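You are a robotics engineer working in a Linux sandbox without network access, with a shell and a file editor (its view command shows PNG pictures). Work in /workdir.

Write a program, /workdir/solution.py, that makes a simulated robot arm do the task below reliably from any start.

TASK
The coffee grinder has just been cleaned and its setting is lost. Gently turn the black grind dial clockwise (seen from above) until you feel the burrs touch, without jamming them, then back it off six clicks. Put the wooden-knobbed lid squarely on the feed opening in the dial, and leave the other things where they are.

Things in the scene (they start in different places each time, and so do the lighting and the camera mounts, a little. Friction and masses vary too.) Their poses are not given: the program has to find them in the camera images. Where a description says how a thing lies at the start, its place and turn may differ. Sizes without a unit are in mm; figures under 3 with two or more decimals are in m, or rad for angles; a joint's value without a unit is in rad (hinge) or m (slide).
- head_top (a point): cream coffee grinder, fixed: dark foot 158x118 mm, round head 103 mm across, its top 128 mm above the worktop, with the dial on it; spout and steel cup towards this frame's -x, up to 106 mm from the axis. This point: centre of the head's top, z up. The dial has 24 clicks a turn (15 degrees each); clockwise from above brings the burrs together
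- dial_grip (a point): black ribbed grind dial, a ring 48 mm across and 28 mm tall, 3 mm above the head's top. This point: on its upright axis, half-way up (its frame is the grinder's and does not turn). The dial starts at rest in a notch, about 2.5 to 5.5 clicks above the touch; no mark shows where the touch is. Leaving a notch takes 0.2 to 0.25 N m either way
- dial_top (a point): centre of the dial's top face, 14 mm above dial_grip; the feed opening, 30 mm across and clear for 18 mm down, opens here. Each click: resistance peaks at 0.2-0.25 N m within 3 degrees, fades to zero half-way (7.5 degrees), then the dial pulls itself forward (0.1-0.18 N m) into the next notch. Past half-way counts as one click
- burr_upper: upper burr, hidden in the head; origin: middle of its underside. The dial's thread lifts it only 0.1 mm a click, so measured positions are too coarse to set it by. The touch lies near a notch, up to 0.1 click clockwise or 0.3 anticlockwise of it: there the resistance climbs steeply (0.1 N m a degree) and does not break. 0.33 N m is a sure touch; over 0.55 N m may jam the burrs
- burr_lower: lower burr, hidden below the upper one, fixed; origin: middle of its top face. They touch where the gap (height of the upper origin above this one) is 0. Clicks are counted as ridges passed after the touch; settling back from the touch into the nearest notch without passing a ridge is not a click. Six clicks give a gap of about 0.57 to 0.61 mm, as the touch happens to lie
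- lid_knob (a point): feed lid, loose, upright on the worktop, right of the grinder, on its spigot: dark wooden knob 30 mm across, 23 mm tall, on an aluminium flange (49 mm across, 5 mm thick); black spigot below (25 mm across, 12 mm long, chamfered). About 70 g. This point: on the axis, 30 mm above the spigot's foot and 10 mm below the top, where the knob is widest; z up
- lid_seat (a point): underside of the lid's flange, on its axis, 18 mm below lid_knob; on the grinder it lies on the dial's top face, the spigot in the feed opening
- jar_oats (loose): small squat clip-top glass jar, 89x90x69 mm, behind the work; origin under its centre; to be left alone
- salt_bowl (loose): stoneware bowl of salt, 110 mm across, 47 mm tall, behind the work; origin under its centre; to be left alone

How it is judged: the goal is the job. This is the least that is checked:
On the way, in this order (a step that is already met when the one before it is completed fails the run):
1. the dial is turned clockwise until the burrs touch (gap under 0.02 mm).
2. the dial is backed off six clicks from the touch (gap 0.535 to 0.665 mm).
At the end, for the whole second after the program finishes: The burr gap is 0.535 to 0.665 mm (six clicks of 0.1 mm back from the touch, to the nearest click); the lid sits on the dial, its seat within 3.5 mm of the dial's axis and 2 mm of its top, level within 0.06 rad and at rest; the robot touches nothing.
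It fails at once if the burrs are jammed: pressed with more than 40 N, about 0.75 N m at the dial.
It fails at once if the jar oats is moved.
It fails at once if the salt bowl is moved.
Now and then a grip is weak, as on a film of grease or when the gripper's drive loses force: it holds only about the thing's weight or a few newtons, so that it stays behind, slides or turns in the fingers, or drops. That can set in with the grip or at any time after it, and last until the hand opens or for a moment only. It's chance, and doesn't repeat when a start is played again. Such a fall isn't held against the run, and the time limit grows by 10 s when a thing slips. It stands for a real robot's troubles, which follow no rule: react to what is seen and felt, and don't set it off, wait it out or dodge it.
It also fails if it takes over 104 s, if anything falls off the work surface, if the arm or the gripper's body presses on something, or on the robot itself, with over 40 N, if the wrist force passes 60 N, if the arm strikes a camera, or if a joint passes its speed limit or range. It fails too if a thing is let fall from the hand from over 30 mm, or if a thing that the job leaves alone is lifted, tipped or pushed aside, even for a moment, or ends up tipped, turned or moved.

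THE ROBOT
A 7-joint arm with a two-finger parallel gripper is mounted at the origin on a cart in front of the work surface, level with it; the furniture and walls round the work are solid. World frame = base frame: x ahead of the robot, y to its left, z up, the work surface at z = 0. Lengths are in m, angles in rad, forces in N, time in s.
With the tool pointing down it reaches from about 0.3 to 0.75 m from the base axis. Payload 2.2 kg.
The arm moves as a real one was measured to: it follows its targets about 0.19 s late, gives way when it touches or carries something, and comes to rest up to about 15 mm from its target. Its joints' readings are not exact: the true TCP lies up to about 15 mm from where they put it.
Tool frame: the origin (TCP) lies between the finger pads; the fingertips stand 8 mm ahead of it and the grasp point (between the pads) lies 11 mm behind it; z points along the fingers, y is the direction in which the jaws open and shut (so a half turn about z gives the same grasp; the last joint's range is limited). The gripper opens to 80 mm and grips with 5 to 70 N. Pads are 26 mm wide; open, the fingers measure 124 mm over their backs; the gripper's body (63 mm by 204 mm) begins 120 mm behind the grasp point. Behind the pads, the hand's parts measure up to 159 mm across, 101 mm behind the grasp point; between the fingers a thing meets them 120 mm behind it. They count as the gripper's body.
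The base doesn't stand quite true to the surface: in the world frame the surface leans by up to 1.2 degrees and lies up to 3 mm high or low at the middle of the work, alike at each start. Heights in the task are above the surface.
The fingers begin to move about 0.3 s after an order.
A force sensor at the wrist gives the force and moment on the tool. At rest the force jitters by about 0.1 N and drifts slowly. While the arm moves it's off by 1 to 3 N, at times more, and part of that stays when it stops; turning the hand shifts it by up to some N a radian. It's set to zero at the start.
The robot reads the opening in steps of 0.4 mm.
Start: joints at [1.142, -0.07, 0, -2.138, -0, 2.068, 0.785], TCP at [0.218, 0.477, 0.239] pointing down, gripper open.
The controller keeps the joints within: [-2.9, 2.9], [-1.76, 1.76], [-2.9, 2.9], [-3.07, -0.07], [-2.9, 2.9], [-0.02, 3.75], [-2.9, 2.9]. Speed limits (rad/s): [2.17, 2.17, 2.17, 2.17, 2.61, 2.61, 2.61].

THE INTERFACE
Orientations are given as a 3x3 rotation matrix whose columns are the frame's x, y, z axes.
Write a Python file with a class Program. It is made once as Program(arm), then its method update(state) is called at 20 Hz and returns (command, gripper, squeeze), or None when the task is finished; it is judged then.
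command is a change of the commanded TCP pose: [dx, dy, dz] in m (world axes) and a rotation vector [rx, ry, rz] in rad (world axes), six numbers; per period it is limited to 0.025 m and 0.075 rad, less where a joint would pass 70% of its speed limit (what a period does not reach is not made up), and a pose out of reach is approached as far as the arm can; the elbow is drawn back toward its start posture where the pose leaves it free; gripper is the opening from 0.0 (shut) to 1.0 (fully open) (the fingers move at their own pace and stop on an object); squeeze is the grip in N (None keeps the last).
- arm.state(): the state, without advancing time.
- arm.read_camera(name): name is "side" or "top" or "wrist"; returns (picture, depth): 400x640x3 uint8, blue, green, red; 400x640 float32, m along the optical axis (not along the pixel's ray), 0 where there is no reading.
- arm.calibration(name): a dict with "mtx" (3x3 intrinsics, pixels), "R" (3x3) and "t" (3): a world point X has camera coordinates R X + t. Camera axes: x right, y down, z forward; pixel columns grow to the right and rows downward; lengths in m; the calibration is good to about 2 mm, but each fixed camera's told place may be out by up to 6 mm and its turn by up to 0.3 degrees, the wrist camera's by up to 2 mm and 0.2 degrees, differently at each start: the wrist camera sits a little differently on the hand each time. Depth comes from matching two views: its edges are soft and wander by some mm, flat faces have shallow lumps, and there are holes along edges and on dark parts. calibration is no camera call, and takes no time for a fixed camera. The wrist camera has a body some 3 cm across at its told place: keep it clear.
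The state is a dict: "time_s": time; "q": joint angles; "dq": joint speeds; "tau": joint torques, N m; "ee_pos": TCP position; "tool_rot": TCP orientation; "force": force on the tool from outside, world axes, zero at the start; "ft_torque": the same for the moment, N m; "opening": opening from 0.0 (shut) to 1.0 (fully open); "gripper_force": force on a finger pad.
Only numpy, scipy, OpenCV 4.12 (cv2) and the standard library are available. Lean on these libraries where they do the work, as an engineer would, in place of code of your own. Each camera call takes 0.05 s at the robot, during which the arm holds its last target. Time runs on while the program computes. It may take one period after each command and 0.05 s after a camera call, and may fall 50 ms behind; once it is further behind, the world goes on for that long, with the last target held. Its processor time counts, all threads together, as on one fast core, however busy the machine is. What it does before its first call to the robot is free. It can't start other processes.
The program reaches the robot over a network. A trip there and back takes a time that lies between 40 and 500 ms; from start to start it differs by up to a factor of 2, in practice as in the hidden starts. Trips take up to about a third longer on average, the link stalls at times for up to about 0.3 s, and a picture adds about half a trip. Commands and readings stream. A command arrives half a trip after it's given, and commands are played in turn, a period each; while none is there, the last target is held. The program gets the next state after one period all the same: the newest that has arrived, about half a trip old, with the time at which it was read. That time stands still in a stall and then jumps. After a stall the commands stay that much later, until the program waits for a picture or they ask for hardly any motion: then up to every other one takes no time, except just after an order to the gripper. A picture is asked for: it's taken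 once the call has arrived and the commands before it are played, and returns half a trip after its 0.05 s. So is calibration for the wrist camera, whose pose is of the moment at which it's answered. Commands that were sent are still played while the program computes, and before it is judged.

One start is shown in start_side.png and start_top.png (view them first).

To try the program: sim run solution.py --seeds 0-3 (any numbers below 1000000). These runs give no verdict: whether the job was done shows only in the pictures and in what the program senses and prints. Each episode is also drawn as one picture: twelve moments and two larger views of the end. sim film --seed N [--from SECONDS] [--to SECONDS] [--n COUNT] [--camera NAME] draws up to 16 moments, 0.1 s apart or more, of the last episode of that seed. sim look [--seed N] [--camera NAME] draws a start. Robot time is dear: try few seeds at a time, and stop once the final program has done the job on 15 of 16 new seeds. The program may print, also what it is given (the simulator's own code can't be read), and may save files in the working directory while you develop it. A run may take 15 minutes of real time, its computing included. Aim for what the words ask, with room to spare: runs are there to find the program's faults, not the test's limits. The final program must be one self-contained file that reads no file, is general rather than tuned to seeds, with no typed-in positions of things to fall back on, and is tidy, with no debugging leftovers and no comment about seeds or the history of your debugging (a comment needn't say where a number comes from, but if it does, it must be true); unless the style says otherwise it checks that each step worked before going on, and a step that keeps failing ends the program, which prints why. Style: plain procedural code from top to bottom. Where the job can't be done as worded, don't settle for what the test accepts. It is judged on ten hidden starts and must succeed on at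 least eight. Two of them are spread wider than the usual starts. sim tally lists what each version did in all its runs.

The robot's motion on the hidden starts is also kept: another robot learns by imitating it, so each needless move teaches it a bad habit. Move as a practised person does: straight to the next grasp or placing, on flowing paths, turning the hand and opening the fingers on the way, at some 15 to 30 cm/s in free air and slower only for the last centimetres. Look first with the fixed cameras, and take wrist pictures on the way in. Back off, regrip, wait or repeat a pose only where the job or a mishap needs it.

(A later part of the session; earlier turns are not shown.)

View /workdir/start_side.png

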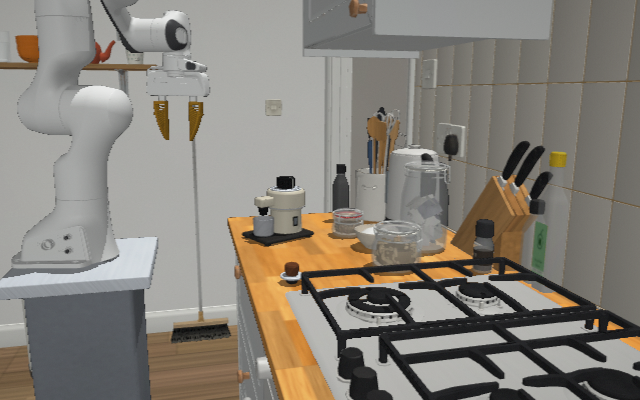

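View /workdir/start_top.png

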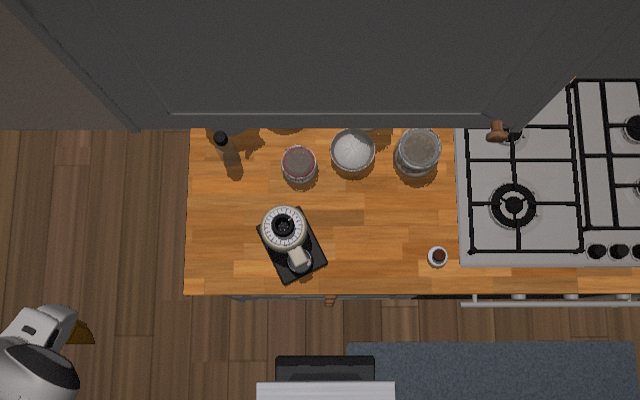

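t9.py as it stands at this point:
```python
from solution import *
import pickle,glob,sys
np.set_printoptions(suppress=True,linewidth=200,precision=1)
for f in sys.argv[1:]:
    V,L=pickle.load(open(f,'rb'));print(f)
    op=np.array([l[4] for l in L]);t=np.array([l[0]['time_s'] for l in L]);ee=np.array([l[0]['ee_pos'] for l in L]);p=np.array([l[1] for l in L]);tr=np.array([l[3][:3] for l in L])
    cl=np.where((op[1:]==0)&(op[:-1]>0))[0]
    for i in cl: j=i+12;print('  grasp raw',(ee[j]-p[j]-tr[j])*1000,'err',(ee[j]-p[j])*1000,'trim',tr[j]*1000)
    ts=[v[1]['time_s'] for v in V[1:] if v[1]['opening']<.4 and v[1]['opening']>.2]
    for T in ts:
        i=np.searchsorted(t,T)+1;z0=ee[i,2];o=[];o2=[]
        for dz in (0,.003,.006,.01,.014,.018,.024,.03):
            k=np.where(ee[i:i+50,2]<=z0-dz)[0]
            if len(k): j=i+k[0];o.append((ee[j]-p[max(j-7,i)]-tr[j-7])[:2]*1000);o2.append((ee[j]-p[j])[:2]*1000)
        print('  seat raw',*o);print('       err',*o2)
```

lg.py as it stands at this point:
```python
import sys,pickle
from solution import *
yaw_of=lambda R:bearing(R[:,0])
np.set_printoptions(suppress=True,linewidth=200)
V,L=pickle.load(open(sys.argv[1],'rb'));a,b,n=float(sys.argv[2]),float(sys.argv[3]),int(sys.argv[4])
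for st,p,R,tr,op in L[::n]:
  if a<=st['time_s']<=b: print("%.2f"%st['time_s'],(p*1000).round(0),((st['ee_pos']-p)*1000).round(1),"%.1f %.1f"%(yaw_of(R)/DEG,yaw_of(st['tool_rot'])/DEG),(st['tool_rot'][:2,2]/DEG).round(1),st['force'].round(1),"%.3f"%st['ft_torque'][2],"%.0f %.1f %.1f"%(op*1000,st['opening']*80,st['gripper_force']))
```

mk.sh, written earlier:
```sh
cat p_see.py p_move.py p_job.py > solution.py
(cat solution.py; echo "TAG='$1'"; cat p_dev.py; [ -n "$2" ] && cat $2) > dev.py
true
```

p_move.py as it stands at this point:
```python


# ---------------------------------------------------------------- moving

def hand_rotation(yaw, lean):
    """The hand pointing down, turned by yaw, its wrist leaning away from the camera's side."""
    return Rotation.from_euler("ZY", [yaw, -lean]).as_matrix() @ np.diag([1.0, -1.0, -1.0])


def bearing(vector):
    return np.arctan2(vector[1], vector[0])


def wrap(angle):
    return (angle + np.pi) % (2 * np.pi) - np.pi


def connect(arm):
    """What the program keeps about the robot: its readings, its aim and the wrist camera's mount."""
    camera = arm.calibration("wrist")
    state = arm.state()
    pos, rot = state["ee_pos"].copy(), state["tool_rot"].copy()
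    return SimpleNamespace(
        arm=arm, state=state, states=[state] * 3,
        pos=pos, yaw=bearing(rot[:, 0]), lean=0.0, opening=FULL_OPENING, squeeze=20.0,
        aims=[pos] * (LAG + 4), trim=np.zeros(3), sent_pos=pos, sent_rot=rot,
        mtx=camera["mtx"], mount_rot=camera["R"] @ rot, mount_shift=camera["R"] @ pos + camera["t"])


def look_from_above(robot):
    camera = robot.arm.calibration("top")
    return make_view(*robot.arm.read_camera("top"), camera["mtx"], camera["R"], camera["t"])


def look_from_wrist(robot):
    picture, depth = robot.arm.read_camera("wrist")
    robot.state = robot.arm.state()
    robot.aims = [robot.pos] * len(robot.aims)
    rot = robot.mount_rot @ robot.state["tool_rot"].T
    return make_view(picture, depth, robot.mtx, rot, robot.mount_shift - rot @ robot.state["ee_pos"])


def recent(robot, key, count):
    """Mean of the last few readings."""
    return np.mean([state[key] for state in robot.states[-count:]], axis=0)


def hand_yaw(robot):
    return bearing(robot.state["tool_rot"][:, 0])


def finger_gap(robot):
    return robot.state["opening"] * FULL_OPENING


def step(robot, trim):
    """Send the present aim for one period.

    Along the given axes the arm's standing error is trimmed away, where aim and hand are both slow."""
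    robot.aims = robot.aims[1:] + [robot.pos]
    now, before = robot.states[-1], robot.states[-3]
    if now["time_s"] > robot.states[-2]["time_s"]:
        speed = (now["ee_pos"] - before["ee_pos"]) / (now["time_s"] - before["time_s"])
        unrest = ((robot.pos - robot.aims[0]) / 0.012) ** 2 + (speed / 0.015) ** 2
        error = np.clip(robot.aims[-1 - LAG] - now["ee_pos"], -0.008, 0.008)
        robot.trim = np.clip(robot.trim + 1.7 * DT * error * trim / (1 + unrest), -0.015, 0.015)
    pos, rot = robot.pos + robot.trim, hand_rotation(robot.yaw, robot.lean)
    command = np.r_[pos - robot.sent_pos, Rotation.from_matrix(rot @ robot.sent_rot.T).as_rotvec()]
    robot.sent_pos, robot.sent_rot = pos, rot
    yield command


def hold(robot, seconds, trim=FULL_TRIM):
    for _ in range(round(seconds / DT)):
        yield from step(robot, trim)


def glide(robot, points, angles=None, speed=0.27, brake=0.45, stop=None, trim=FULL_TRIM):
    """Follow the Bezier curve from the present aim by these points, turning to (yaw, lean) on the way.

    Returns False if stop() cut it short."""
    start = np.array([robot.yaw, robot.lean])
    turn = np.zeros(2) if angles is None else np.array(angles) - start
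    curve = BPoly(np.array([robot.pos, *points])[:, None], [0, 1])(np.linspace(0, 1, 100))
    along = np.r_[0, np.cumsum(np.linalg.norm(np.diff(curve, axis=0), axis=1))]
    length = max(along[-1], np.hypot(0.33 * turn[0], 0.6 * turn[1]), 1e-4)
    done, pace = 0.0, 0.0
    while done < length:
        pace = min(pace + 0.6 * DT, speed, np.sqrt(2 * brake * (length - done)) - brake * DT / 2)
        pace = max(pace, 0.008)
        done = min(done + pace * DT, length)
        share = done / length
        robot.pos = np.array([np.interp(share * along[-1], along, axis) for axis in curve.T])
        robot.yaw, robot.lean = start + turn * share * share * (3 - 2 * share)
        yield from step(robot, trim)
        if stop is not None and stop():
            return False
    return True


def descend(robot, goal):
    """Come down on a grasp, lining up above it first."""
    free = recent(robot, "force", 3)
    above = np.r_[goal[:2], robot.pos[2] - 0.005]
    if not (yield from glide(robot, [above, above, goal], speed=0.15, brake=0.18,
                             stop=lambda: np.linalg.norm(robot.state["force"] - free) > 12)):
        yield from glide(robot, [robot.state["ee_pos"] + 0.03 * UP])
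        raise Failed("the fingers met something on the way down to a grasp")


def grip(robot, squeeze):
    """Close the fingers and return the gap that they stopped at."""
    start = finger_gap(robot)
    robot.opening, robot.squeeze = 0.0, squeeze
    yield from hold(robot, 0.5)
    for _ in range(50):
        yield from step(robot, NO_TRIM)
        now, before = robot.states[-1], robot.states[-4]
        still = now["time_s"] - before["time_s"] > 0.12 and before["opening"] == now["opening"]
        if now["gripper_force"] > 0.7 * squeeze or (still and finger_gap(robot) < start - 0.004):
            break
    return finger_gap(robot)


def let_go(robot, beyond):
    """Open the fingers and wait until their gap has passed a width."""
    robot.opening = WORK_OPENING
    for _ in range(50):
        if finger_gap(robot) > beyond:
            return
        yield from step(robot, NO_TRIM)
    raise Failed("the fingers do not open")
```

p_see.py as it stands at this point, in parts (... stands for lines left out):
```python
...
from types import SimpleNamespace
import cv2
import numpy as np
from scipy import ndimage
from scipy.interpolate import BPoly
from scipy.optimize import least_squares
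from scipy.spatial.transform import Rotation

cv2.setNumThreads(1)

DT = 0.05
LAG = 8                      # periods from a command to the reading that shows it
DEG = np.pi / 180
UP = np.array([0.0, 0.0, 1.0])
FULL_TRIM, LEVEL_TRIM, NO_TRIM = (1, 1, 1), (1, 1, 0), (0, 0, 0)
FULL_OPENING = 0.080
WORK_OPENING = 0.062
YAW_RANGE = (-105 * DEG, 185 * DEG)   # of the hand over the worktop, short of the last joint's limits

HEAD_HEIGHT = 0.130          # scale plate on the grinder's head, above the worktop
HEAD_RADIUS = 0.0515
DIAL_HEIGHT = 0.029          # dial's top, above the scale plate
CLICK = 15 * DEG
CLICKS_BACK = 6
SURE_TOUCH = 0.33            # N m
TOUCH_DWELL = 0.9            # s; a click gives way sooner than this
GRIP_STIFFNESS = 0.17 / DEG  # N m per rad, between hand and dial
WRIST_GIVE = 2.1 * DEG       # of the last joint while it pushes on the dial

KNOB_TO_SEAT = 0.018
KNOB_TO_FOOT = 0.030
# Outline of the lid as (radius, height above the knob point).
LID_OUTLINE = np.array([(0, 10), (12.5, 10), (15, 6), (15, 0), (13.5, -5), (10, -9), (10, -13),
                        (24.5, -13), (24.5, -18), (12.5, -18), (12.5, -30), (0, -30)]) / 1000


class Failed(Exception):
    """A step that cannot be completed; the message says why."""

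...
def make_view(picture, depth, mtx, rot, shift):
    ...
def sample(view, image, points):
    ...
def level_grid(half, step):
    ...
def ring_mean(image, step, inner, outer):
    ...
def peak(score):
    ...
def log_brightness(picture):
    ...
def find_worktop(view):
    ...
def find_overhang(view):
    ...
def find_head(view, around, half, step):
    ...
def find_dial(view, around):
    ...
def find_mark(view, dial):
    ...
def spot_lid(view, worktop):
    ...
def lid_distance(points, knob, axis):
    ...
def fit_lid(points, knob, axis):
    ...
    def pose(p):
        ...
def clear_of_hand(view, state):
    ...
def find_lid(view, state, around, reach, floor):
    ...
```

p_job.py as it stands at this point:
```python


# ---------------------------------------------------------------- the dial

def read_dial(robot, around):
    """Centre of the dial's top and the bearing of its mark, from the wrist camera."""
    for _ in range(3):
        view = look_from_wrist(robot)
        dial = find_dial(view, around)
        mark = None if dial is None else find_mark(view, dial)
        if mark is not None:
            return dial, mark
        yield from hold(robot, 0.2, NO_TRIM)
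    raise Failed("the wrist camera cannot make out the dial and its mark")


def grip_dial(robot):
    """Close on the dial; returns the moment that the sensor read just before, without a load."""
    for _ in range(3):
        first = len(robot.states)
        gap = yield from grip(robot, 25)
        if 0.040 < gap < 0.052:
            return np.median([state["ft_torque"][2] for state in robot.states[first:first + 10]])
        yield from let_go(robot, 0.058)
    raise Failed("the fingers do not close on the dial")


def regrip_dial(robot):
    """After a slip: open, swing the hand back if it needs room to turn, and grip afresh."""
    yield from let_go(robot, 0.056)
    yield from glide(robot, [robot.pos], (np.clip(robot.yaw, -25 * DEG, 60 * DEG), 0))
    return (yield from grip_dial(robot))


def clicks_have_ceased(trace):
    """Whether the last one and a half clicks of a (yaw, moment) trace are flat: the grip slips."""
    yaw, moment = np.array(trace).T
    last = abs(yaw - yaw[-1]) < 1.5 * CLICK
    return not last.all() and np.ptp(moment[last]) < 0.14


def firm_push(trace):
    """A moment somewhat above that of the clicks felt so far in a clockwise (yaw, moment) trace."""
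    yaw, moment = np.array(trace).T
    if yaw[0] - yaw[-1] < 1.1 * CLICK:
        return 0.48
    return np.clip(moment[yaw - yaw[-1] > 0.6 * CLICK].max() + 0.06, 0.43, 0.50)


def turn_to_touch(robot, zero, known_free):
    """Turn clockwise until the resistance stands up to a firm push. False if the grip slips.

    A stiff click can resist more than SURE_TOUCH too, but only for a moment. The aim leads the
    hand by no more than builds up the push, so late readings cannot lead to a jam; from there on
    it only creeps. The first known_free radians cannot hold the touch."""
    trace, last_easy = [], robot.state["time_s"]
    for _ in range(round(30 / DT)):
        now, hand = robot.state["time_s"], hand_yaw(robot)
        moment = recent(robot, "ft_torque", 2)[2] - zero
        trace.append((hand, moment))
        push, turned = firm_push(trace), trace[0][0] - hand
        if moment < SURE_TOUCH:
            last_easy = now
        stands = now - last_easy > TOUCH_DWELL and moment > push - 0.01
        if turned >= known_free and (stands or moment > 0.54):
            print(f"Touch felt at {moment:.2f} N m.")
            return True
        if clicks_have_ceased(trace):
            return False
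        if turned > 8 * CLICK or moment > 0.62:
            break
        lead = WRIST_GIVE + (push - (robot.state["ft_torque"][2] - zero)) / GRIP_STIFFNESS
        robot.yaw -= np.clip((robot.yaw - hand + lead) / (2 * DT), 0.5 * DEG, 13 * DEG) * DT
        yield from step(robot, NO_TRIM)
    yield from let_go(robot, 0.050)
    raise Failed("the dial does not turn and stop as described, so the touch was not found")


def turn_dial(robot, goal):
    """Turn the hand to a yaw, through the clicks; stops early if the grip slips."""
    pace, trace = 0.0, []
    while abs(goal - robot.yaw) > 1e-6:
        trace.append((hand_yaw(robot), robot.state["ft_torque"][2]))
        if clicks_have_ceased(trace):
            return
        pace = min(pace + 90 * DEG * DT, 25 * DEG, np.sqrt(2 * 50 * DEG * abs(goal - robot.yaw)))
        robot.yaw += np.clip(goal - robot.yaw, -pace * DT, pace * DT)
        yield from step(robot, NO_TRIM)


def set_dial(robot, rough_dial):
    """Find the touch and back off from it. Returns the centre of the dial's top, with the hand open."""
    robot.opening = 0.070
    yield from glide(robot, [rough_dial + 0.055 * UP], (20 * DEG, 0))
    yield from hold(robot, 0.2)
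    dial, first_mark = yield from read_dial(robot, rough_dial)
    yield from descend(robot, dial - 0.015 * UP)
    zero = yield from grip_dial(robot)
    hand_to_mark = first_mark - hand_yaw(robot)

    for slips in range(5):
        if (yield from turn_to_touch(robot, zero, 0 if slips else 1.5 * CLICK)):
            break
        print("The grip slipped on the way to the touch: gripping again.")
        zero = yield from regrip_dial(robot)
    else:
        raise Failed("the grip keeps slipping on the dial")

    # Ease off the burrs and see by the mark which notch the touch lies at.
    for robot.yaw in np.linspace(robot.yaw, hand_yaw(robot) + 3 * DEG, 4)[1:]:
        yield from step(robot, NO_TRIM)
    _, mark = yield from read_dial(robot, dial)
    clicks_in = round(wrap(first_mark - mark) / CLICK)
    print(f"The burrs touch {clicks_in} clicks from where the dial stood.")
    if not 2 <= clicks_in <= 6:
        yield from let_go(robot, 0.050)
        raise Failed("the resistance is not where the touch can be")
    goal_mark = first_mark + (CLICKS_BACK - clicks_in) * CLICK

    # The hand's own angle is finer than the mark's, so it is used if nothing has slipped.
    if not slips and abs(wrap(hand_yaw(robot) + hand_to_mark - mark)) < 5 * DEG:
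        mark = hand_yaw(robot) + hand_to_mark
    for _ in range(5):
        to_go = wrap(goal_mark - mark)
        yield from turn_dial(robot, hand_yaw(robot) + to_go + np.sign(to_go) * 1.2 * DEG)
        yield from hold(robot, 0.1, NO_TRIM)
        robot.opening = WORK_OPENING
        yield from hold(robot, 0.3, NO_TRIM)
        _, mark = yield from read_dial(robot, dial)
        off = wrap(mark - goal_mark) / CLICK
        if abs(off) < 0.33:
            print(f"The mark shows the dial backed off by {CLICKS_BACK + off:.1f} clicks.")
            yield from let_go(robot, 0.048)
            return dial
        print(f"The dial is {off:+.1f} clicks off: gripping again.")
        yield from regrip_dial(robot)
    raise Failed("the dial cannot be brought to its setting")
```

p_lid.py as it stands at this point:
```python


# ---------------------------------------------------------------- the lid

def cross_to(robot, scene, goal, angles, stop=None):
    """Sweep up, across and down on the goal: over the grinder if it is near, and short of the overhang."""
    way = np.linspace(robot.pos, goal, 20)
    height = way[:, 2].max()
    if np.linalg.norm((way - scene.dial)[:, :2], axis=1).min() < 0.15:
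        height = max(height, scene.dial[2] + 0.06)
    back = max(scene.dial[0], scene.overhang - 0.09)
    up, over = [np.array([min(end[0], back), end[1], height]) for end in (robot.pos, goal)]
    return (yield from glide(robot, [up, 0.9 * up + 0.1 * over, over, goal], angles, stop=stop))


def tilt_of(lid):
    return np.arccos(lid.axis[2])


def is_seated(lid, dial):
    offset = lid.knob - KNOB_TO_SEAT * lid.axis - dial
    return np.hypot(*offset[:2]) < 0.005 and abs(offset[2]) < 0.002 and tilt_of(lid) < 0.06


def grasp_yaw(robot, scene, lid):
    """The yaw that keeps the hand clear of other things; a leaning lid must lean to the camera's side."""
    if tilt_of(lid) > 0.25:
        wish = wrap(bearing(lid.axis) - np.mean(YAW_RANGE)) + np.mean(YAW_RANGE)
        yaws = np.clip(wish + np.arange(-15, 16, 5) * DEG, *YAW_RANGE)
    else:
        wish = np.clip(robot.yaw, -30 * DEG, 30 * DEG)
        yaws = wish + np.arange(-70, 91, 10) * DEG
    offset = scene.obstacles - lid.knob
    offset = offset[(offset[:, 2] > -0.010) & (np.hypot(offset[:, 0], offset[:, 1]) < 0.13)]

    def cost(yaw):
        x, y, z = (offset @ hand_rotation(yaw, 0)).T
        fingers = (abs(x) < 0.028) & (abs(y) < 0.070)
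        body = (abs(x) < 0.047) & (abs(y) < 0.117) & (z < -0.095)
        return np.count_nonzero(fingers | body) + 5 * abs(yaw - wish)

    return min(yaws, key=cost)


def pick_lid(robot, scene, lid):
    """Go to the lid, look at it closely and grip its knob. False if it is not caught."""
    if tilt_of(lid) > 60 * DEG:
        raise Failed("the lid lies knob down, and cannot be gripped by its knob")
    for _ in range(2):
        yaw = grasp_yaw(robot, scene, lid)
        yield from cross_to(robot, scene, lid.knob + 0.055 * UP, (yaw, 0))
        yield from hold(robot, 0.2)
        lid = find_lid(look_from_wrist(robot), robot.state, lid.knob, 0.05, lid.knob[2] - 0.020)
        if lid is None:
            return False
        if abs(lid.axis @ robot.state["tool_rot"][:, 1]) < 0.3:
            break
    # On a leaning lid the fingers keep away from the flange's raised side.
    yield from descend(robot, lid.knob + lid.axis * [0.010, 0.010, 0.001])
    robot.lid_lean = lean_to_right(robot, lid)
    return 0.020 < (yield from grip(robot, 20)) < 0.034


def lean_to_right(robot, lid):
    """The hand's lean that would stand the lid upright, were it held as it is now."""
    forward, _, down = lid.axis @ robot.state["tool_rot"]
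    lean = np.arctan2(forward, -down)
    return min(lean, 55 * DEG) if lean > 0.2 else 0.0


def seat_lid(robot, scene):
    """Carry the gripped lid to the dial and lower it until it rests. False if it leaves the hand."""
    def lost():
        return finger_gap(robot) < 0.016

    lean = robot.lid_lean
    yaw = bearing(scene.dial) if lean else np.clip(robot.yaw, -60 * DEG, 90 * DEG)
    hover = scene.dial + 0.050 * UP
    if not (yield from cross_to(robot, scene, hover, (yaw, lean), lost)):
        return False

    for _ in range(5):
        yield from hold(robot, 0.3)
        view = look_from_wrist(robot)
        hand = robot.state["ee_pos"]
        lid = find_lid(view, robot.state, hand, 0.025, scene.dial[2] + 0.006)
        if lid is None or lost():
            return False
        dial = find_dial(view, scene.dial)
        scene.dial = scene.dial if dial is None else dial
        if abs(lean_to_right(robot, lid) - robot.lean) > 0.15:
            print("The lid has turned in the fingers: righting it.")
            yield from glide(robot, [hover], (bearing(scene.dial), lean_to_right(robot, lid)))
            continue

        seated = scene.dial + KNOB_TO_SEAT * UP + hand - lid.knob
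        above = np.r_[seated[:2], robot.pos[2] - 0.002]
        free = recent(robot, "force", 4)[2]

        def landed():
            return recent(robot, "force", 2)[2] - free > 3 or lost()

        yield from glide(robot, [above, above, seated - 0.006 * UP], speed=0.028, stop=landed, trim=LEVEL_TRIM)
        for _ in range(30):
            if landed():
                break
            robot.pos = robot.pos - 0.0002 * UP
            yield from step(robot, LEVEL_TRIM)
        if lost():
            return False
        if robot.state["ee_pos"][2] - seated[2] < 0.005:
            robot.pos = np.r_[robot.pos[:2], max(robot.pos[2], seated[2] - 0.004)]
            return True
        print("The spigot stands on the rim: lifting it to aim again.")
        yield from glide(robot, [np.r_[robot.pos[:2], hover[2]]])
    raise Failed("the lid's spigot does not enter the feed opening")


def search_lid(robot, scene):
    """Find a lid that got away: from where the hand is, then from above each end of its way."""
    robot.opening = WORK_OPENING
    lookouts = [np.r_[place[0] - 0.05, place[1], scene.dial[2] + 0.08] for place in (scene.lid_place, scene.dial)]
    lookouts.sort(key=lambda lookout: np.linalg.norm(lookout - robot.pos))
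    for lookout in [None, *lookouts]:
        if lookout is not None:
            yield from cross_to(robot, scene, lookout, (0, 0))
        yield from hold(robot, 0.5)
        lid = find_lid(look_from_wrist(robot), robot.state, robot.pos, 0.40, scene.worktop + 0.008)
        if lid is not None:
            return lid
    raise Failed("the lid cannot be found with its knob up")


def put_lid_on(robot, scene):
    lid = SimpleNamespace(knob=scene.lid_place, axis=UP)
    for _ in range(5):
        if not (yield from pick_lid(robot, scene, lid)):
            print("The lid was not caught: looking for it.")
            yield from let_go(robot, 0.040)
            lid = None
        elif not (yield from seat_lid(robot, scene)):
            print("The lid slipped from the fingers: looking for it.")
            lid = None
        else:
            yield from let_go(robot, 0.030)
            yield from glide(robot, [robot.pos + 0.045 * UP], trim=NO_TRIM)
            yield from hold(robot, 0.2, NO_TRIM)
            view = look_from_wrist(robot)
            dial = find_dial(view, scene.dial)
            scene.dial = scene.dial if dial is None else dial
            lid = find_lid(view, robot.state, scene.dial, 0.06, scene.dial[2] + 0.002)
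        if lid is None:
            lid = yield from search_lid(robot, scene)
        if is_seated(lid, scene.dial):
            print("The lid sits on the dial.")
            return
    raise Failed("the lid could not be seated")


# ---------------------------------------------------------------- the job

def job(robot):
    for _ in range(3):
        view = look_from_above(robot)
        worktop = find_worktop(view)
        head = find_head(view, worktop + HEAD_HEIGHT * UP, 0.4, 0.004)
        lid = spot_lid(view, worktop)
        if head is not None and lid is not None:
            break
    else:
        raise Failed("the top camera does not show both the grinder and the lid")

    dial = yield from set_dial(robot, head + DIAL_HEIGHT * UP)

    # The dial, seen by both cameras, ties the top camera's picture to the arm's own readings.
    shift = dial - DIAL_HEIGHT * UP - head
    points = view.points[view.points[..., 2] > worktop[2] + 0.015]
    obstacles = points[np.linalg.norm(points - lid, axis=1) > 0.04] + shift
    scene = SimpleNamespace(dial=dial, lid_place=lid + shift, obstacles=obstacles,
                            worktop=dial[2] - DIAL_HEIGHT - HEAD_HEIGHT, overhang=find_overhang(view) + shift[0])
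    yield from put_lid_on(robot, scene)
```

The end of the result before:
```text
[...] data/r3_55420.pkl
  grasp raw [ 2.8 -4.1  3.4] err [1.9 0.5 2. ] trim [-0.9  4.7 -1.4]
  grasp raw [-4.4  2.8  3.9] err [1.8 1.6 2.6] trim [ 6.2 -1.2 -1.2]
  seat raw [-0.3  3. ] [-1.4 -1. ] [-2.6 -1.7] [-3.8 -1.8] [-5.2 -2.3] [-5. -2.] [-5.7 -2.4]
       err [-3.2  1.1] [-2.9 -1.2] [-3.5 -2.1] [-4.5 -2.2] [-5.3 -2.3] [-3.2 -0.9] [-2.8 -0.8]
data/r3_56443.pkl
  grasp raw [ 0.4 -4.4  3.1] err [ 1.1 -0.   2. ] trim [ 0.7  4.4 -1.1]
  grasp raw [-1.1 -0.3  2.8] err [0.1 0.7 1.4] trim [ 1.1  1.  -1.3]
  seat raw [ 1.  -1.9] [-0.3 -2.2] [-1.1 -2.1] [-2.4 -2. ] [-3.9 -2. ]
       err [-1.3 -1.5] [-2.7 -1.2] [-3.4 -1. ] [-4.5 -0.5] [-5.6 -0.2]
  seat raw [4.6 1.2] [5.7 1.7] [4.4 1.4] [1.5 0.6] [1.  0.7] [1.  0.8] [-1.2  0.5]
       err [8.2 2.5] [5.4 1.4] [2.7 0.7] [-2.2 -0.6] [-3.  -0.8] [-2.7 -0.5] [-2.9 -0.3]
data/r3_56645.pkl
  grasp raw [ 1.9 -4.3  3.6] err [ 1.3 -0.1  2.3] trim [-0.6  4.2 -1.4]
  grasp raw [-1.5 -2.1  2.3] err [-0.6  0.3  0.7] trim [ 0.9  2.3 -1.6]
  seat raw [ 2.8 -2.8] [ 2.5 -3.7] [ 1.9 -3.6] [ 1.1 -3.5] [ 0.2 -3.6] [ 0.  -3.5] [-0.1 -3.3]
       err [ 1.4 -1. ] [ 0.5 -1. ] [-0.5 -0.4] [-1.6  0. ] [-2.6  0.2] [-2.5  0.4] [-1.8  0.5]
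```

```bash
cd /workdir; python3 - <<'E'
s=open('p_move.py').read()
a=s.index('def step(');b=s.index('    pos, rot = robot.pos + robot.trim')
s=s[:a]+'''def step(robot, trim):
    """Send the present aim for one period.

    Joint friction leaves the arm short of its aim. Along the given axes a PI loop trims that away
    where aim and hand are both slow; a long move changes the friction, so it lets the trim fade."""
    robot.aims = robot.aims[1:] + [robot.pos]
    travel = robot.pos - robot.aims[0]
    now, before = robot.states[-1], robot.states[-3]
    if now["time_s"] > robot.states[-2]["time_s"]:
        speed = (now["ee_pos"] - before["ee_pos"]) / (now["time_s"] - before["time_s"])
        error = np.clip(robot.aims[-1 - LAG] - now["ee_pos"], -0.006, 0.006)
        error /= 1 + (travel / 0.012) ** 2 + (speed / 0.020) ** 2
        change = 0.3 * (error - robot.error) * trim
        robot.error = robot.error + change
        robot.trim = np.clip(robot.trim + 1.6 * DT * error * trim + 0.5 * change, -0.015, 0.015)
    if np.linalg.norm(travel) > 0.09:
        robot.trim = 0.85 * robot.trim
'''+s[b:]
s=s.replace("trim=np.zeros(3), sent_pos","error=np.zeros(3), trim=np.zeros(3), sent_pos")
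open('p_move.py','w').write(s)

s=open('p_see.py').read()
s=s.replace("FULL_TRIM, LEVEL_TRIM, NO_TRIM = (1, 1, 1), (1, 1, 0), (0, 0, 0)","FULL_TRIM, LEVEL_TRIM, SIDE_TRIM, NO_TRIM = (1, 1, 1), (1, 1, 0), (0, 1, 0), (0, 0, 0)")
s=s.replace("KNOB_TO_FOOT = 0.030\n","KNOB_TO_FOOT = 0.030\nSPIGOT_LENGTH = 0.012\n")
open('p_see.py','w').write(s)

s=open('p_job.py').read()
a=s.index("    # Ease off");b=s.index("    for _ in range(5):\n        to_go")
s=s[:a]+'''    # Ease off the burrs and see by the mark which notch the touch lies at.
    for robot.yaw in np.linspace(robot.yaw, hand_yaw(robot) + 4.5 * DEG, 4)[1:]:
        yield from step(robot, NO_TRIM)
    yield from hold(robot, 0.15, NO_TRIM)
    _, mark = yield from read_dial(robot, dial)
    # The hand's own angle is finer than the mark's, so it is used if nothing has slipped.
    if not slips and abs(wrap(hand_yaw(robot) + hand_to_mark - mark)) < 4.5 * DEG:
        mark = hand_yaw(robot) + hand_to_mark
    clicks_in = wrap(first_mark - mark) / CLICK
    print(f"The burrs touch {clicks_in:.1f} clicks from where the dial stood.")
    if not 1.5 < clicks_in < 6.5:
        yield from let_go(robot, 0.050)
        raise Failed("the resistance is not where the touch can be")
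    goal_mark = first_mark + (CLICKS_BACK - round(clicks_in)) * CLICK

'''+s[b:]
s=s.replace("yield from glide(robot, [rough_dial + 0.055 * UP], (20 * DEG, 0))\n    yield from hold(robot, 0.2)","yield from glide(robot, [rough_dial + 0.055 * UP], (20 * DEG, 0), trim=SIDE_TRIM)\n    yield from hold(robot, 0.2, SIDE_TRIM)")
open('p_job.py','w').write(s)

s=open('p_lid.py').read()
s=s.replace("scene.dial[2] + 0.06)\n    back","scene.dial[2] + 0.06, goal[2] + 0.04)\n    back")
s=s.replace("angles, stop=stop))","angles, stop=stop, trim=SIDE_TRIM))")
s=s.replace("(yaw, 0))\n        yield from hold(robot, 0.2)","(yaw, 0))\n        yield from hold(robot, 0.2, SIDE_TRIM)")
s=s.replace("yield from hold(robot, 0.3)\n","yield from hold(robot, 0.3, SIDE_TRIM)\n")
a=s.index("        seated = scene.dial");b=s.index('        print("The spigot stands')
s=s[:a]+'''        if (yield from lower_lid(robot, scene.dial + KNOB_TO_SEAT * UP + hand - lid.knob)):
            return True
        if lid_lost(robot):
            return False
'''+s[b:]
s=s.replace('''    def lost():
        return finger_gap(robot) < 0.016

''','').replace("(yaw, lean), lost)","(yaw, lean), lambda: lid_lost(robot))").replace("or lost()","or lid_lost(robot)")
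s=s.replace('def seat_lid(','''def lid_lost(robot):
    return finger_gap(robot) < 0.016


def lower_lid(robot, seated):
    """Lower the hand to where the lid is seated. False if it does not get there.

    Near the rim it slows down until it is lined up, and it bears only lightly on what it meets."""
    free = recent(robot, "force", 4)[2]
    start = robot.state["ee_pos"][2]
    for _ in range(round(5 / DT)):
        offset = robot.state["ee_pos"] - seated
        load = recent(robot, "force", 2)[2] - free
        if lid_lost(robot):
            return False
        if offset[2] < (0.005 if load > 3 else 0.0015):
            robot.pos = np.r_[robot.pos[:2], max(robot.pos[2], seated[2] - 0.004)]
            return True
        at_rim = robot.pos[2] - seated[2] < SPIGOT_LENGTH + 0.003 and offset[2] > SPIGOT_LENGTH - 0.004
        pace = 0.008 if at_rim and np.hypot(*offset[:2]) > 0.002 else 0.035
        sink = max(pace * (1 - max(load - 1, 0) / 2.5), -0.008) * DT
        across = np.clip(seated[:2] - robot.pos[:2], -0.002, 0.002)
        robot.pos = np.r_[robot.pos[:2] + across, max(robot.pos[2] - sink, seated[2] - 0.010)]
        yield from step(robot, LEVEL_TRIM if start - robot.state["ee_pos"][2] > 0.004 else SIDE_TRIM)
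    return False


def seat_lid(''')
open('p_lid.py','w').write(s)
E
cat > x3.py <<'E'
def set_dial(robot, rough_dial):
    robot.opening = WORK_OPENING
    yield from glide(robot, [rough_dial + 0.055 * UP], (20 * DEG, 0), trim=SIDE_TRIM)
    yield from hold(robot, 0.2, SIDE_TRIM)
    dial, first_mark = yield from read_dial(robot, rough_dial)
    return dial
E
sh mk.sh x3 x3.py; sim run dev.py --seeds 10-13 | grep -v drawn; python3 t9.py data/x3*
```

```text
seed 10: ran (13.58 s, 0.38 s of it while the program computed)
  peaks (forces smoothed over 0.04 s; joint_speed as a share of its limit): {'wrist_N': 6.26, 'joint_speed': 0.29}
  printed:
      [dev] seat offset [ 0.8937 -1.027  -0.5844] tilt 0.017 share 0.91 [0.4775 0.1256 0.1659]
    The lid sits on the dial.
    saved data/x3_55016.pkl
seed 11: ran (14.52 s, 0.32 s of it while the program computed)
  peaks (forces smoothed over 0.04 s; joint_speed as a share of its limit): {'wrist_N': 6.51, 'joint_speed': 0.28}
  printed:
      [dev] seat offset [ 3.1259  0.4329 -0.4985] tilt 0.026 share 0.92 [0.5052 0.1347 0.1658]
    The lid sits on the dial.
    saved data/x3_56443.pkl
seed 12: ran (15.77 s, 0.35 s of it while the program computed)
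  peaks (forces smoothed over 0.04 s; joint_speed as a share of its limit): {'wrist_N': 6.53, 'joint_speed': 0.26}
  printed:
      [dev] seat offset [ 3.312   0.171  -0.5439] tilt 0.013 share 0.93 [0.4924 0.2268 0.1668]
    The lid sits on the dial.
    saved data/x3_55420.pkl
seed 13: ran (14.2 s, 0.33 s of it while the program computed)
  peaks (forces smoothed over 0.04 s; joint_speed as a share of its limit): {'wrist_N': 6.21, 'joint_speed': 0.3}
  printed:
      [dev] seat offset [ 1.7676 -0.0121 -0.6894] tilt 0.026 share 0.93 [0.5077 0.0357 0.1678]
    The lid sits on the dial.
    saved data/x3_53966.pkl
4 run
data/x3_53966.pkl
  grasp raw [-1.9 -2.1  3.5] err [-1.  -0.4  1.9] trim [ 0.9  1.7 -1.6]
  seat raw [-4.5 -2. ] [-2.7 -3.7] [-1.6 -3.8] [-0.8 -3.3] [-0.3 -2.6] [-0.3 -2.6] [-0.3 -2.5]
       err [-4.5 -1.9] [-2.7 -1.6] [-1.6 -1.2] [-0.8 -0.3] [-0.   0.4] [0.  0.3] [-0.1 -0.1]
data/x3_55016.pkl
  grasp raw [ 0.4 -0.8  3.6] err [0.8 1.  1.9] trim [ 0.4  1.8 -1.7]
  seat raw [-4.4 -0.1] [-1.5 -3. ] [-0.8 -3. ] [-0.6 -2.9] [-0.6 -2.5] [-0.7 -2.1] [-0.7 -2.1] [-0.3 -1.1]
       err [-4.4 -0.2] [-1.5 -0.9] [-0.8 -0.5] [-0.6  0.2] [-0.5  0.7] [-0.4  0.9] [-0.   0.5] [0.4 0.2]
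data/x3_55420.pkl
  grasp raw [-3.2  3.4  4.3] err [1.3 1.1 2.6] trim [ 4.6 -2.2 -1.7]
  seat raw [-9.1  1.9] [-6.1 -2.5] [-4.9 -3. ] [-4.  -2.4] [-4.1 -1.8] [-4.5 -2.1] [-3.  -1.2]
       err [-9.1  1.9] [-6.1 -1. ] [-4.9 -1. ] [-4.   0.3] [-3.3  0.8] [-0.3 -0.5] [1.2 1. ]
data/x3_56443.pkl
  grasp raw [-1.6 -0.2  3.5] err [-0.4  0.4  2. ] trim [ 1.2  0.7 -1.5]
  seat raw [-7.3 -2.1] [-5.4 -3.8] [-4.5 -3.3] [-3.7 -2.8] [-2.8 -2.2] [-3.5 -1.7] [-2.3 -0.5]
       err [-7.3 -2.2] [-5.4 -1.3] [-4.5 -0.2] [-3.7  1. ] [-2.8  1.6] [-0.3 -0.1] [0.9 1.5]
```

```bash
cd /workdir; cat > x4.py <<'E'
_P2=Program
class Program(_P2):
    grips=0;prev=1;since=0;done=set();active=None
    def update(s,st):
        out=_P2.update(s,st)
        if out is None: return None
        c,g,q=out;r=s.robot
        if g==0 and s.prev>0: s.grips+=1;s.since=0
        s.prev=g;s.since+=1
        if g>0: s.active=None
        k=int(abs(_V[0][0][4][1])*1e5)%2
        if g==0:
            low=r.pos[2]<.1
            if s.grips==1 and s.since==(60 if k else 1): s.active=.047;print("  [inject] dial cw",st['time_s'])
            if s.grips==2 and c[5]>.02 and 'b' not in s.done:
                s.n=getattr(s,'n',0)+1
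                if s.n==25: s.done.add('b');s.active=.047;print("  [inject] dial ccw",st['time_s'])
            if low: s.lid=True
            if getattr(s,'lid',0) and r.pos[2]>.085 and 'l' not in s.done: s.done.add('l');s.until=s.since+10;s.active=.045;print("  [inject] drop",st['time_s'])
            if s.active==.045 and s.since>s.until: s.active=None
            if s.active: g=s.active/.08
        return c,g,q
E
sh mk.sh x4 x4.py; sim run dev.py --seeds 4-7
```

```text
seed 4: stopped at 42.35 s: the arm or the gripper's body pressed on something with over 40 N (arm wrist2 on wall_cab_left_c29) (42.35 s, 0.48 s of it while the program computed)
  peaks (forces smoothed over 0.04 s; joint_speed as a share of its limit): {'wrist_N': 9.9, 'joint_speed': 0.42}
  printed:
      [inject] dial cw 7.2
    The grip slipped on the way to the touch: gripping again.
    Touch felt at 0.47 N m.
    The burrs touch 4.0 clicks from where the dial stood.
      [inject] dial ccw 28.175
    The dial is -3.9 clicks off: gripping again.
    The mark shows the dial backed off by 6.1 clicks.
      [inject] drop 38.1667
    The lid slipped from the fingers: looking for it.
      [dev] seat offset [ 267.1746  -92.9328 -140.3423] tilt 0.437 share 0.76 [0.4918 0.0257 0.1618]
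seed 5: ran (48.07 s, 0.55 s of it while the program computed)
  peaks (forces smoothed over 0.04 s; joint_speed as a share of its limit): {'wrist_N': 8.11, 'joint_speed': 0.27}
  printed:
      [inject] dial cw 7.1917
    The grip slipped on the way to the touch: gripping again.
    Touch felt at 0.49 N m.
    The burrs touch 4.0 clicks from where the dial stood.
      [inject] dial ccw 23.6417
    The dial is -4.0 clicks off: gripping again.
    The mark shows the dial backed off by 6.1 clicks.
      [inject] drop 34.6
    The lid slipped from the fingers: looking for it.
      [dev] seat offset [  15.9024 -232.2829 -145.1491] tilt 0.034 share 0.86 [0.5098 0.0772 0.1658]
      [dev] seat offset [ 1.2767 -0.9412 -0.7725] tilt 0.021 share 0.91 [0.5103 0.0747 0.1661]
    The lid sits on the dial.
    saved data/x4_55613.pkl
seed 6: ran (53.9 s, 0.79 s of it while the program computed)
  peaks (forces smoothed over 0.04 s; joint_speed as a share of its limit): {'wrist_N': 10.25, 'joint_speed': 0.34}
  printed:
      [inject] dial cw 4.0917
    The grip slipped on the way to the touch: gripping again.
    Touch felt at 0.50 N m.
    The burrs touch 3.0 clicks from where the dial stood.
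      [inject] dial ccw 22.7333
    The dial is -3.9 clicks off: gripping again.
    The mark shows the dial backed off by 6.0 clicks.
      [inject] drop 33.75
    The lid slipped from the fingers: looking for it.
      [dev] seat offset [  18.2961 -316.9113 -143.4182] tilt 0.775 share 0.80 [0.4989 0.1834 0.1672]
    The spigot stands on the rim: lifting it to aim again.
      [dev] seat offset [ 2.7553 -1.2966 -0.2405] tilt 0.010 share 0.91 [0.4949 0.1854 0.1715]
    The lid sits on the dial.
    saved data/x4_54204.pkl
seed 7: ran (43.02 s, 0.78 s of it while the program computed)
  peaks (forces smoothed over 0.04 s; joint_speed as a share of its limit): {'wrist_N': 8.37, 'joint_speed': 0.36}
  printed:
      [inject] dial cw 6.9167
    The grip slipped on the way to the touch: gripping again.
    Touch felt at 0.43 N m.
    The burrs touch 3.2 clicks from where the dial stood.
      [inject] dial ccw 20.1417
    The dial is -3.9 clicks off: gripping again.
    The mark shows the dial backed off by 6.1 clicks.
      [inject] drop 30.425
    The lid slipped from the fingers: looking for it.
      [dev] seat offset [ -17.4811 -199.274  -142.1865] tilt 0.723 share 0.80 [0.4974 0.1308 0.1658]
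      [dev] seat offset [ 2.9902 -0.7813 -0.0797] tilt 0.014 share 0.93 [0.4949 0.1323 0.1707]
    The lid sits on the dial.
    saved data/x4_54319.pkl
seed 4 drawn, picture: /workdir/pics/film_33_4.png
seed 5 drawn, picture: /workdir/pics/film_33_5.png
seed 6 drawn, picture: /workdir/pics/film_33_6.png
seed 7 drawn, picture: /workdir/pics/film_33_7.png
4 run
```

View /workdir/pics/film_33_4.png

```bash
cd /workdir; sim film --seed 6 --from 33 --to 54 --n 16 --camera wrist;  python3 lg.py data/x4_54204.pkl 38 54 4
```

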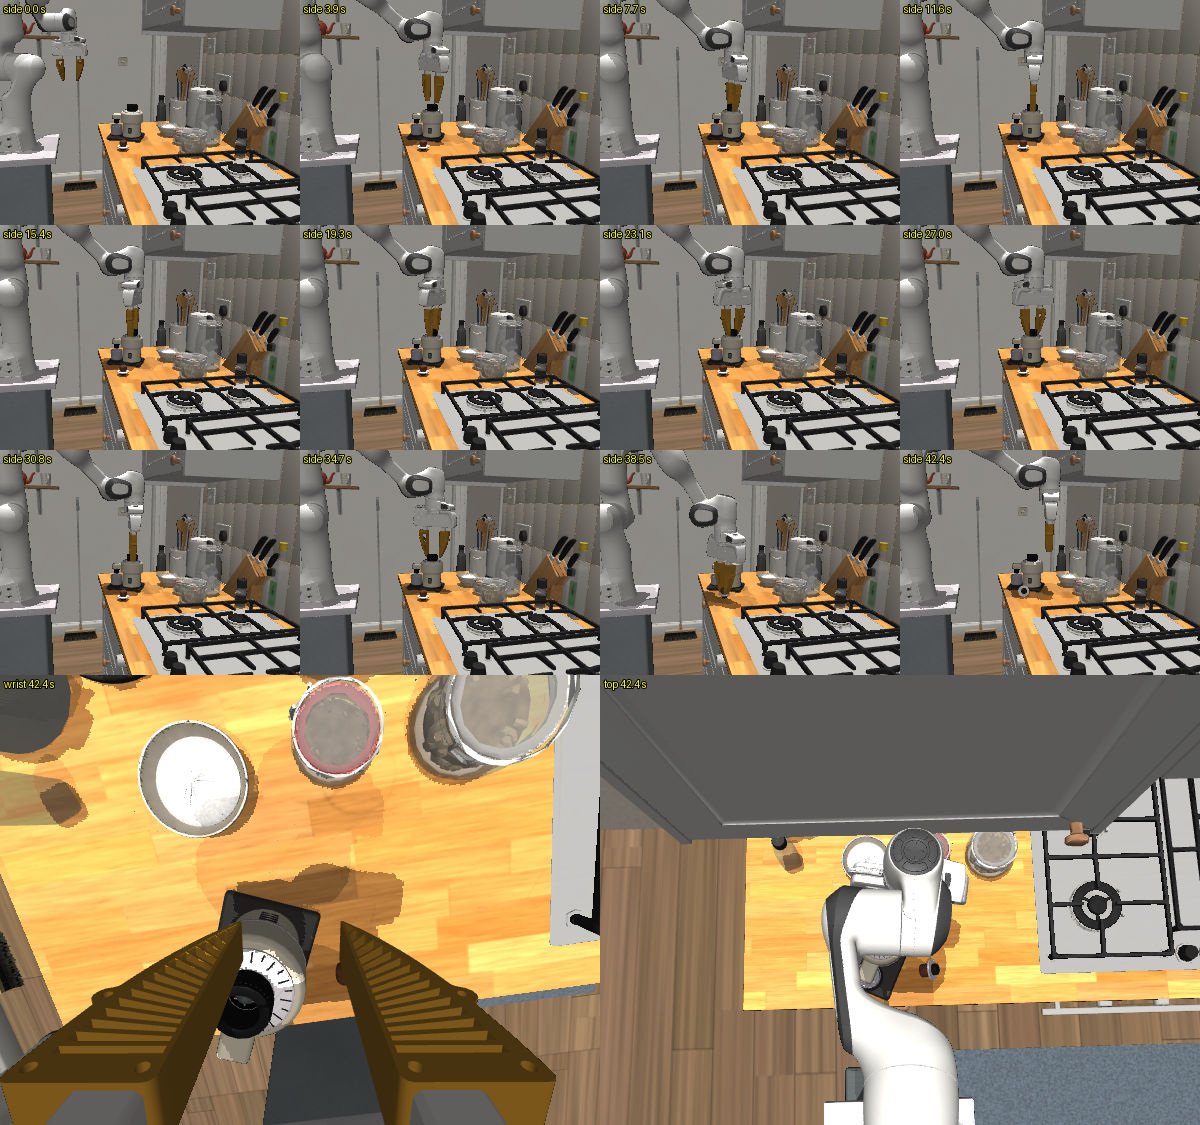

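```text
picture: /workdir/pics/part_0_6.png
38.01 [ 525. -143.   92.] [-3.  -1.  14.3] -35.8 -34.0 [-0.7 -0.2] [ 0.8 -2.8 -0.3] 0.100 62 62.1 0.0
38.53 [ 526. -147.   89.] [-2.6  2.6  2.7] -35.8 -34.7 [-0.9 -0.2] [ 0.4 -2.4  0.1] 0.090 62 62.1 0.0
38.73 [ 526. -151.   68.] [-3.1  7.1 23.7] -35.8 -34.8 [-0.9 -0.2] [ 0.4 -2.5  0.1] 0.088 62 62.1 0.0
38.93 [ 526. -152.   51.] [-2.3  4.1 39.7] -35.8 -35.0 [-0.7 -0.3] [ 0.8 -1.9  0.6] 0.079 62 62.1 0.0
39.12 [ 526. -152.   40.] [-0.6 -0.5 34.8] -35.8 -35.4 [-0.5 -0.5] [-0.3 -2.3  0.8] 0.072 62 62.1 0.0
39.33 [ 526. -152.   37.] [-0.2 -0.8 16. ] -35.8 -35.3 [-0.8 -0.5] [ 0.9 -2.4 -0.2] 0.105 62 62.1 0.0
39.53 [ 526. -152.   37.] [-0.6 -0.5  4.3] -35.8 -35.3 [-1.  -0.5] [ 0.7 -2.6 -0.2] 0.107 0 62.1 0.0
39.73 [ 526. -152.   37.] [-0.6 -0.1  1.7] -35.8 -35.3 [-1.  -0.4] [ 0.2 -2.9 -0. ] 0.097 0 62.1 0.0
39.93 [ 526. -152.   37.] [-0.3  0.2  1.8] -35.8 -35.3 [-0.9 -0.4] [ 0.3 -2.7  0.1] 0.106 0 55.8 0.0
40.13 [ 526. -152.   37.] [-0.1  0.3  1.8] -35.8 -35.3 [-0.9 -0.3] [ 0.5 -2.9  0.2] 0.093 0 36.6 0.0
40.33 [ 526. -152.   46.] [ 0.4  0.4 -6.6] -35.8 -35.3 [-0.8 -0.3] [ 0.2 -2.9  0.1] 0.095 0 26.6 20.0
40.53 [ 524. -151.   76.] [  1.9  -0.2 -37.2] -34.8 -35.3 [-0.8 -0.2] [ 0.2 -2.9  0.3] 0.108 0 26.6 20.0
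40.73 [ 522. -147.  125.] [  6.   -4.3 -83. ] -31.1 -35.3 [-0.5 -0.3] [-0.3 -2.7 -1.6] 0.092 0 26.6 20.0
40.93 [ 519. -135.  173.] [  16.9  -16.6 -106.5] -25.1 -34.8 [ 1.1 -0.6] [ 0.3 -3.4 -1.7] 0.085 0 26.6 20.0
41.12 [ 515. -105.  213.] [  26.2  -44.1 -102.5] -17.5 -32.3 [ 3.2 -1.4] [ 0.8 -2.6 -1.7] 0.056 0 25.5 11.1
41.33 [512. -61. 235.] [ 30.3 -79.2 -74.1] -9.1 -26.9 [ 7.1 -2.7] [ 1.7 -2.  -0.8] 0.073 0 24.0 20.0
41.53 [509. -12. 244.] [  25.9 -101.   -39.2] -0.6 -19.7 [11.2 -3.3] [ 1.3 -3.   0. ] 0.031 0 24.0 20.0
41.73 [506.  38. 247.] [  23.2 -107.1  -13.6] 7.3 -11.0 [16.9 -3.4] [ 1.9 -1.4  2. ] 0.047 0 24.0 20.0
41.93 [504.  88. 245.] [  20.2 -106.5   -2.5] 13.8 -2.2 [22.8 -1.2] [ 0.2 -1.1 -0.2] 0.052 0 24.0 20.0
42.13 [501. 136. 239.] [  16.7 -103.5    5.3] 18.3 6.0 [27.9  2.4] [ 0.2 -1.7  0.9] 0.043 0 24.0 20.0
42.33 [500. 169. 230.] [ 12.5 -86.8  13.1] 19.9 12.8 [31.5  6.5] [ 1.4 -1.7  0.8] 0.036 0 24.0 20.0
42.53 [499. 183. 220.] [  5.  -52.4  21.3] 20.2 17.6 [33.5 10.2] [ 0.6 -0.4 -0.1] 0.111 0 24.0 20.0
42.73 [499. 183. 217.] [ -0.1 -19.9  16.9] 20.2 20.8 [34.1 12.2] [1.3 0.1 1. ] 0.076 0 24.0 20.0
42.93 [499. 183. 217.] [-0.8 -5.4  5.9] 20.2 21.8 [34.2 12.5] [ 0.6 -0.5  0.6] 0.078 0 24.0 20.0
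43.49 [502. 184. 212.] [-3.2 -5.   3.2] 20.2 21.6 [34.  12.3] [ 1.1 -1.   1.1] 0.007 0 24.0 20.0
43.59 [502. 184. 206.] [-3.2 -5.   8.8] 20.2 21.6 [34.  12.3] [ 1.1 -0.8  0.9] 0.034 0 24.0 20.0
43.89 [502. 184. 205.] [-2.1 -4.5  7.5] 20.2 21.5 [34.2 12.3] [ 0.8 -0.4  0.8] 0.016 0 24.0 20.0
44.09 [502. 184. 203.] [-1.6 -3.5  5.8] 20.2 21.4 [34.2 12.3] [ 1.1 -1.   0.9] 0.018 0 24.0 20.0
44.28 [502. 184. 202.] [-1.1 -2.1  4.5] 20.2 21.3 [34.2 12.3] [ 0.3 -0.8  1.7] 0.037 0 24.0 20.0
44.49 [502. 184. 196.] [-1.  -0.9  9.4] 20.2 21.2 [34.3 12.4] [-0.3 -1.1  2.2] 0.017 0 24.0 20.0
44.68 [502. 184. 193.] [-0.4 -0.6 12.4] 20.2 21.0 [34.4 12.4] [-0.8 -1.5  3.3] 0.018 0 24.0 20.0
44.89 [502. 184. 193.] [ 0.7  0.  12.3] 20.2 20.9 [34.7 12.4] [-1.8 -2.3  5.5] -0.062 0 24.4 20.0
45.09 [502. 184. 195.] [ 2.5  0.9 10.9] 20.2 20.9 [35.  12.5] [-3.  -2.8  7.6] -0.102 0 24.4 20.0
45.29 [502. 184. 196.] [3.3 1.2 9.5] 20.2 20.9 [35.2 12.6] [-2.7 -2.6  7.8] -0.094 0 24.4 20.0
45.49 [502. 184. 198.] [3.3 1.3 8. ] 20.2 20.9 [35.2 12.6] [-2.8 -2.8  8. ] -0.144 0 24.4 20.0
45.69 [502. 184. 200.] [3.3 1.4 6.4] 20.2 20.9 [35.2 12.6] [-2.6 -2.9  7.7] -0.186 0 24.4 20.0
45.89 [502. 184. 201.] [3.3 1.6 4.8] 20.2 20.9 [35.2 12.6] [-2.4 -3.1  7.5] -0.233 0 24.4 20.0
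46.08 [502. 184. 203.] [3.3 1.6 3.3] 20.2 20.9 [35.2 12.6] [-2.2 -3.4  6.8] -0.254 0 24.4 20.0
46.28 [502. 184. 204.] [3.2 1.6 1.9] 20.2 20.9 [35.2 12.6] [-2.  -3.6  6.1] -0.286 0 24.4 20.0
46.49 [502. 184. 205.] [2.2 1.3 0.9] 20.2 20.9 [35.2 12.6] [-1.4 -3.2  4.9] -0.275 0 24.4 20.0
46.69 [502. 184. 205.] [1.2 1.1 0.6] 20.2 20.9 [35.2 12.7] [-1.  -2.7  3.5] -0.252 0 24.4 20.0
46.89 [502. 184. 203.] [0.3 1.3 2.8] 20.2 20.9 [35.2 12.7] [-0.3 -2.5  2.7] -0.182 0 24.4 20.0
47.09 [502. 184. 198.] [-0.   1.4  7.1] 20.2 21.0 [35.2 12.7] [-0.3 -2.4  2.3] -0.175 0 24.4 20.0
47.28 [502. 184. 195.] [-0.1  1.2 10.8] 20.2 21.0 [35.2 12.7] [-0.5 -2.3  2.8] -0.071 0 24.4 20.0
47.49 [502. 184. 194.] [-0.2  0.8 11.3] 20.2 21.0 [35.1 12.7] [-1.3 -1.2  4.4] 0.093 0 24.4 20.0
47.69 [502. 184. 195.] [-0.5  0.5  9.2] 20.2 21.0 [35.1 12.7] [-1.7 -1.2  6.2] 0.178 0 24.4 20.0
47.88 [502. 184. 197.] [-0.6  0.4  7.5] 20.2 21.0 [35.1 12.7] [-2.  -1.2  6.8] 0.176 0 24.4 20.0
48.09 [502. 184. 199.] [-0.6  0.4  5.9] 20.2 21.1 [35.1 12.7] [-1.9 -1.2  7. ] 0.162 0 24.4 20.0
48.29 [502. 184. 200.] [-0.6  0.5  4.3] 20.2 21.1 [35.1 12.7] [-1.9 -1.4  6.8] 0.153 0 24.4 20.0
48.49 [502. 184. 210.] [-0.5  0.5 -5. ] 20.2 21.1 [35.1 12.7] [-1.7 -1.3  6.2] 0.125 0 24.4 20.0
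48.69 [502. 184. 217.] [ -0.5   0.5 -12.4] 20.2 21.1 [35.1 12.7] [-1.5 -1.1  5.5] 0.130 0 24.4 20.0
48.89 [502. 184. 217.] [ -0.4   0.6 -12. ] 20.2 21.1 [35.1 12.8] [-0.6 -1.3  2.9] 0.078 0 24.4 20.0
49.58 [502. 184. 214.] [-1.7  0.6 -1.4] 20.2 21.1 [35.1 12.9] [ 0.9 -1.   0.5] 0.015 0 24.0 20.0
49.77 [502. 184. 207.] [-1.7  0.6  5.6] 20.2 21.1 [35.1 12.9] [ 0.8 -0.8  0.4] 0.001 0 24.0 20.0
49.98 [502. 184. 200.] [-1.6 -0.1 12.4] 20.2 21.0 [35.1 12.8] [ 1.  -0.7  0.4] 0.023 0 24.0 20.0
50.17 [502. 184. 197.] [-3.  -2.4 10.4] 20.2 21.0 [34.7 12.6] [ 0.7 -0.2  0.8] 0.014 0 24.0 20.0
50.37 [502. 184. 194.] [-4.  -3.4  6.6] 20.2 21.0 [34.3 12.4] [ 1.1 -0.2  0.7] 0.148 0 24.0 20.0
50.58 [502. 184. 187.] [-3.4 -2.8 10.5] 20.2 21.0 [34.4 12.4] [ 0.2 -0.2  3. ] 0.162 0 24.0 20.0
50.77 [502. 184. 189.] [-2.3 -2.1  8.2] 20.2 21.0 [34.6 12.5] [-1.3 -1.1  5. ] 0.094 62 24.4 20.0
50.98 [502. 184. 189.] [-0.3 -0.9  7.8] 20.2 21.1 [35.1 12.6] [-5.  -2.5  9.2] 0.068 62 24.4 20.0
51.17 [502. 184. 189.] [-0.1 -0.7  7.8] 20.2 21.1 [35.1 12.7] [-5.4 -2.5  8.9] 0.074 62 24.4 20.0
51.37 [502. 184. 194.] [-0.6 -0.6  1.5] 20.2 21.0 [35.  12.6] [ 1.  -0.6  1.4] 0.015 62 34.4 0.0
51.58 [502. 184. 218.] [ -2.2  -1.1 -29.6] 20.2 21.0 [34.5 12.4] [ 1.3 -0.6  0.7] 0.026 62 54.7 0.0
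51.77 [502. 184. 233.] [ -0.   -0.2 -41.6] 20.2 21.0 [34.7 12.5] [ 1.6 -0.8  1.2] -0.013 62 61.7 0.0
51.97 [502. 184. 234.] [  4.4   3.1 -25.9] 20.2 20.9 [34.8 12.8] [ 0.7 -0.4  1.5] 0.039 62 62.1 0.0
```

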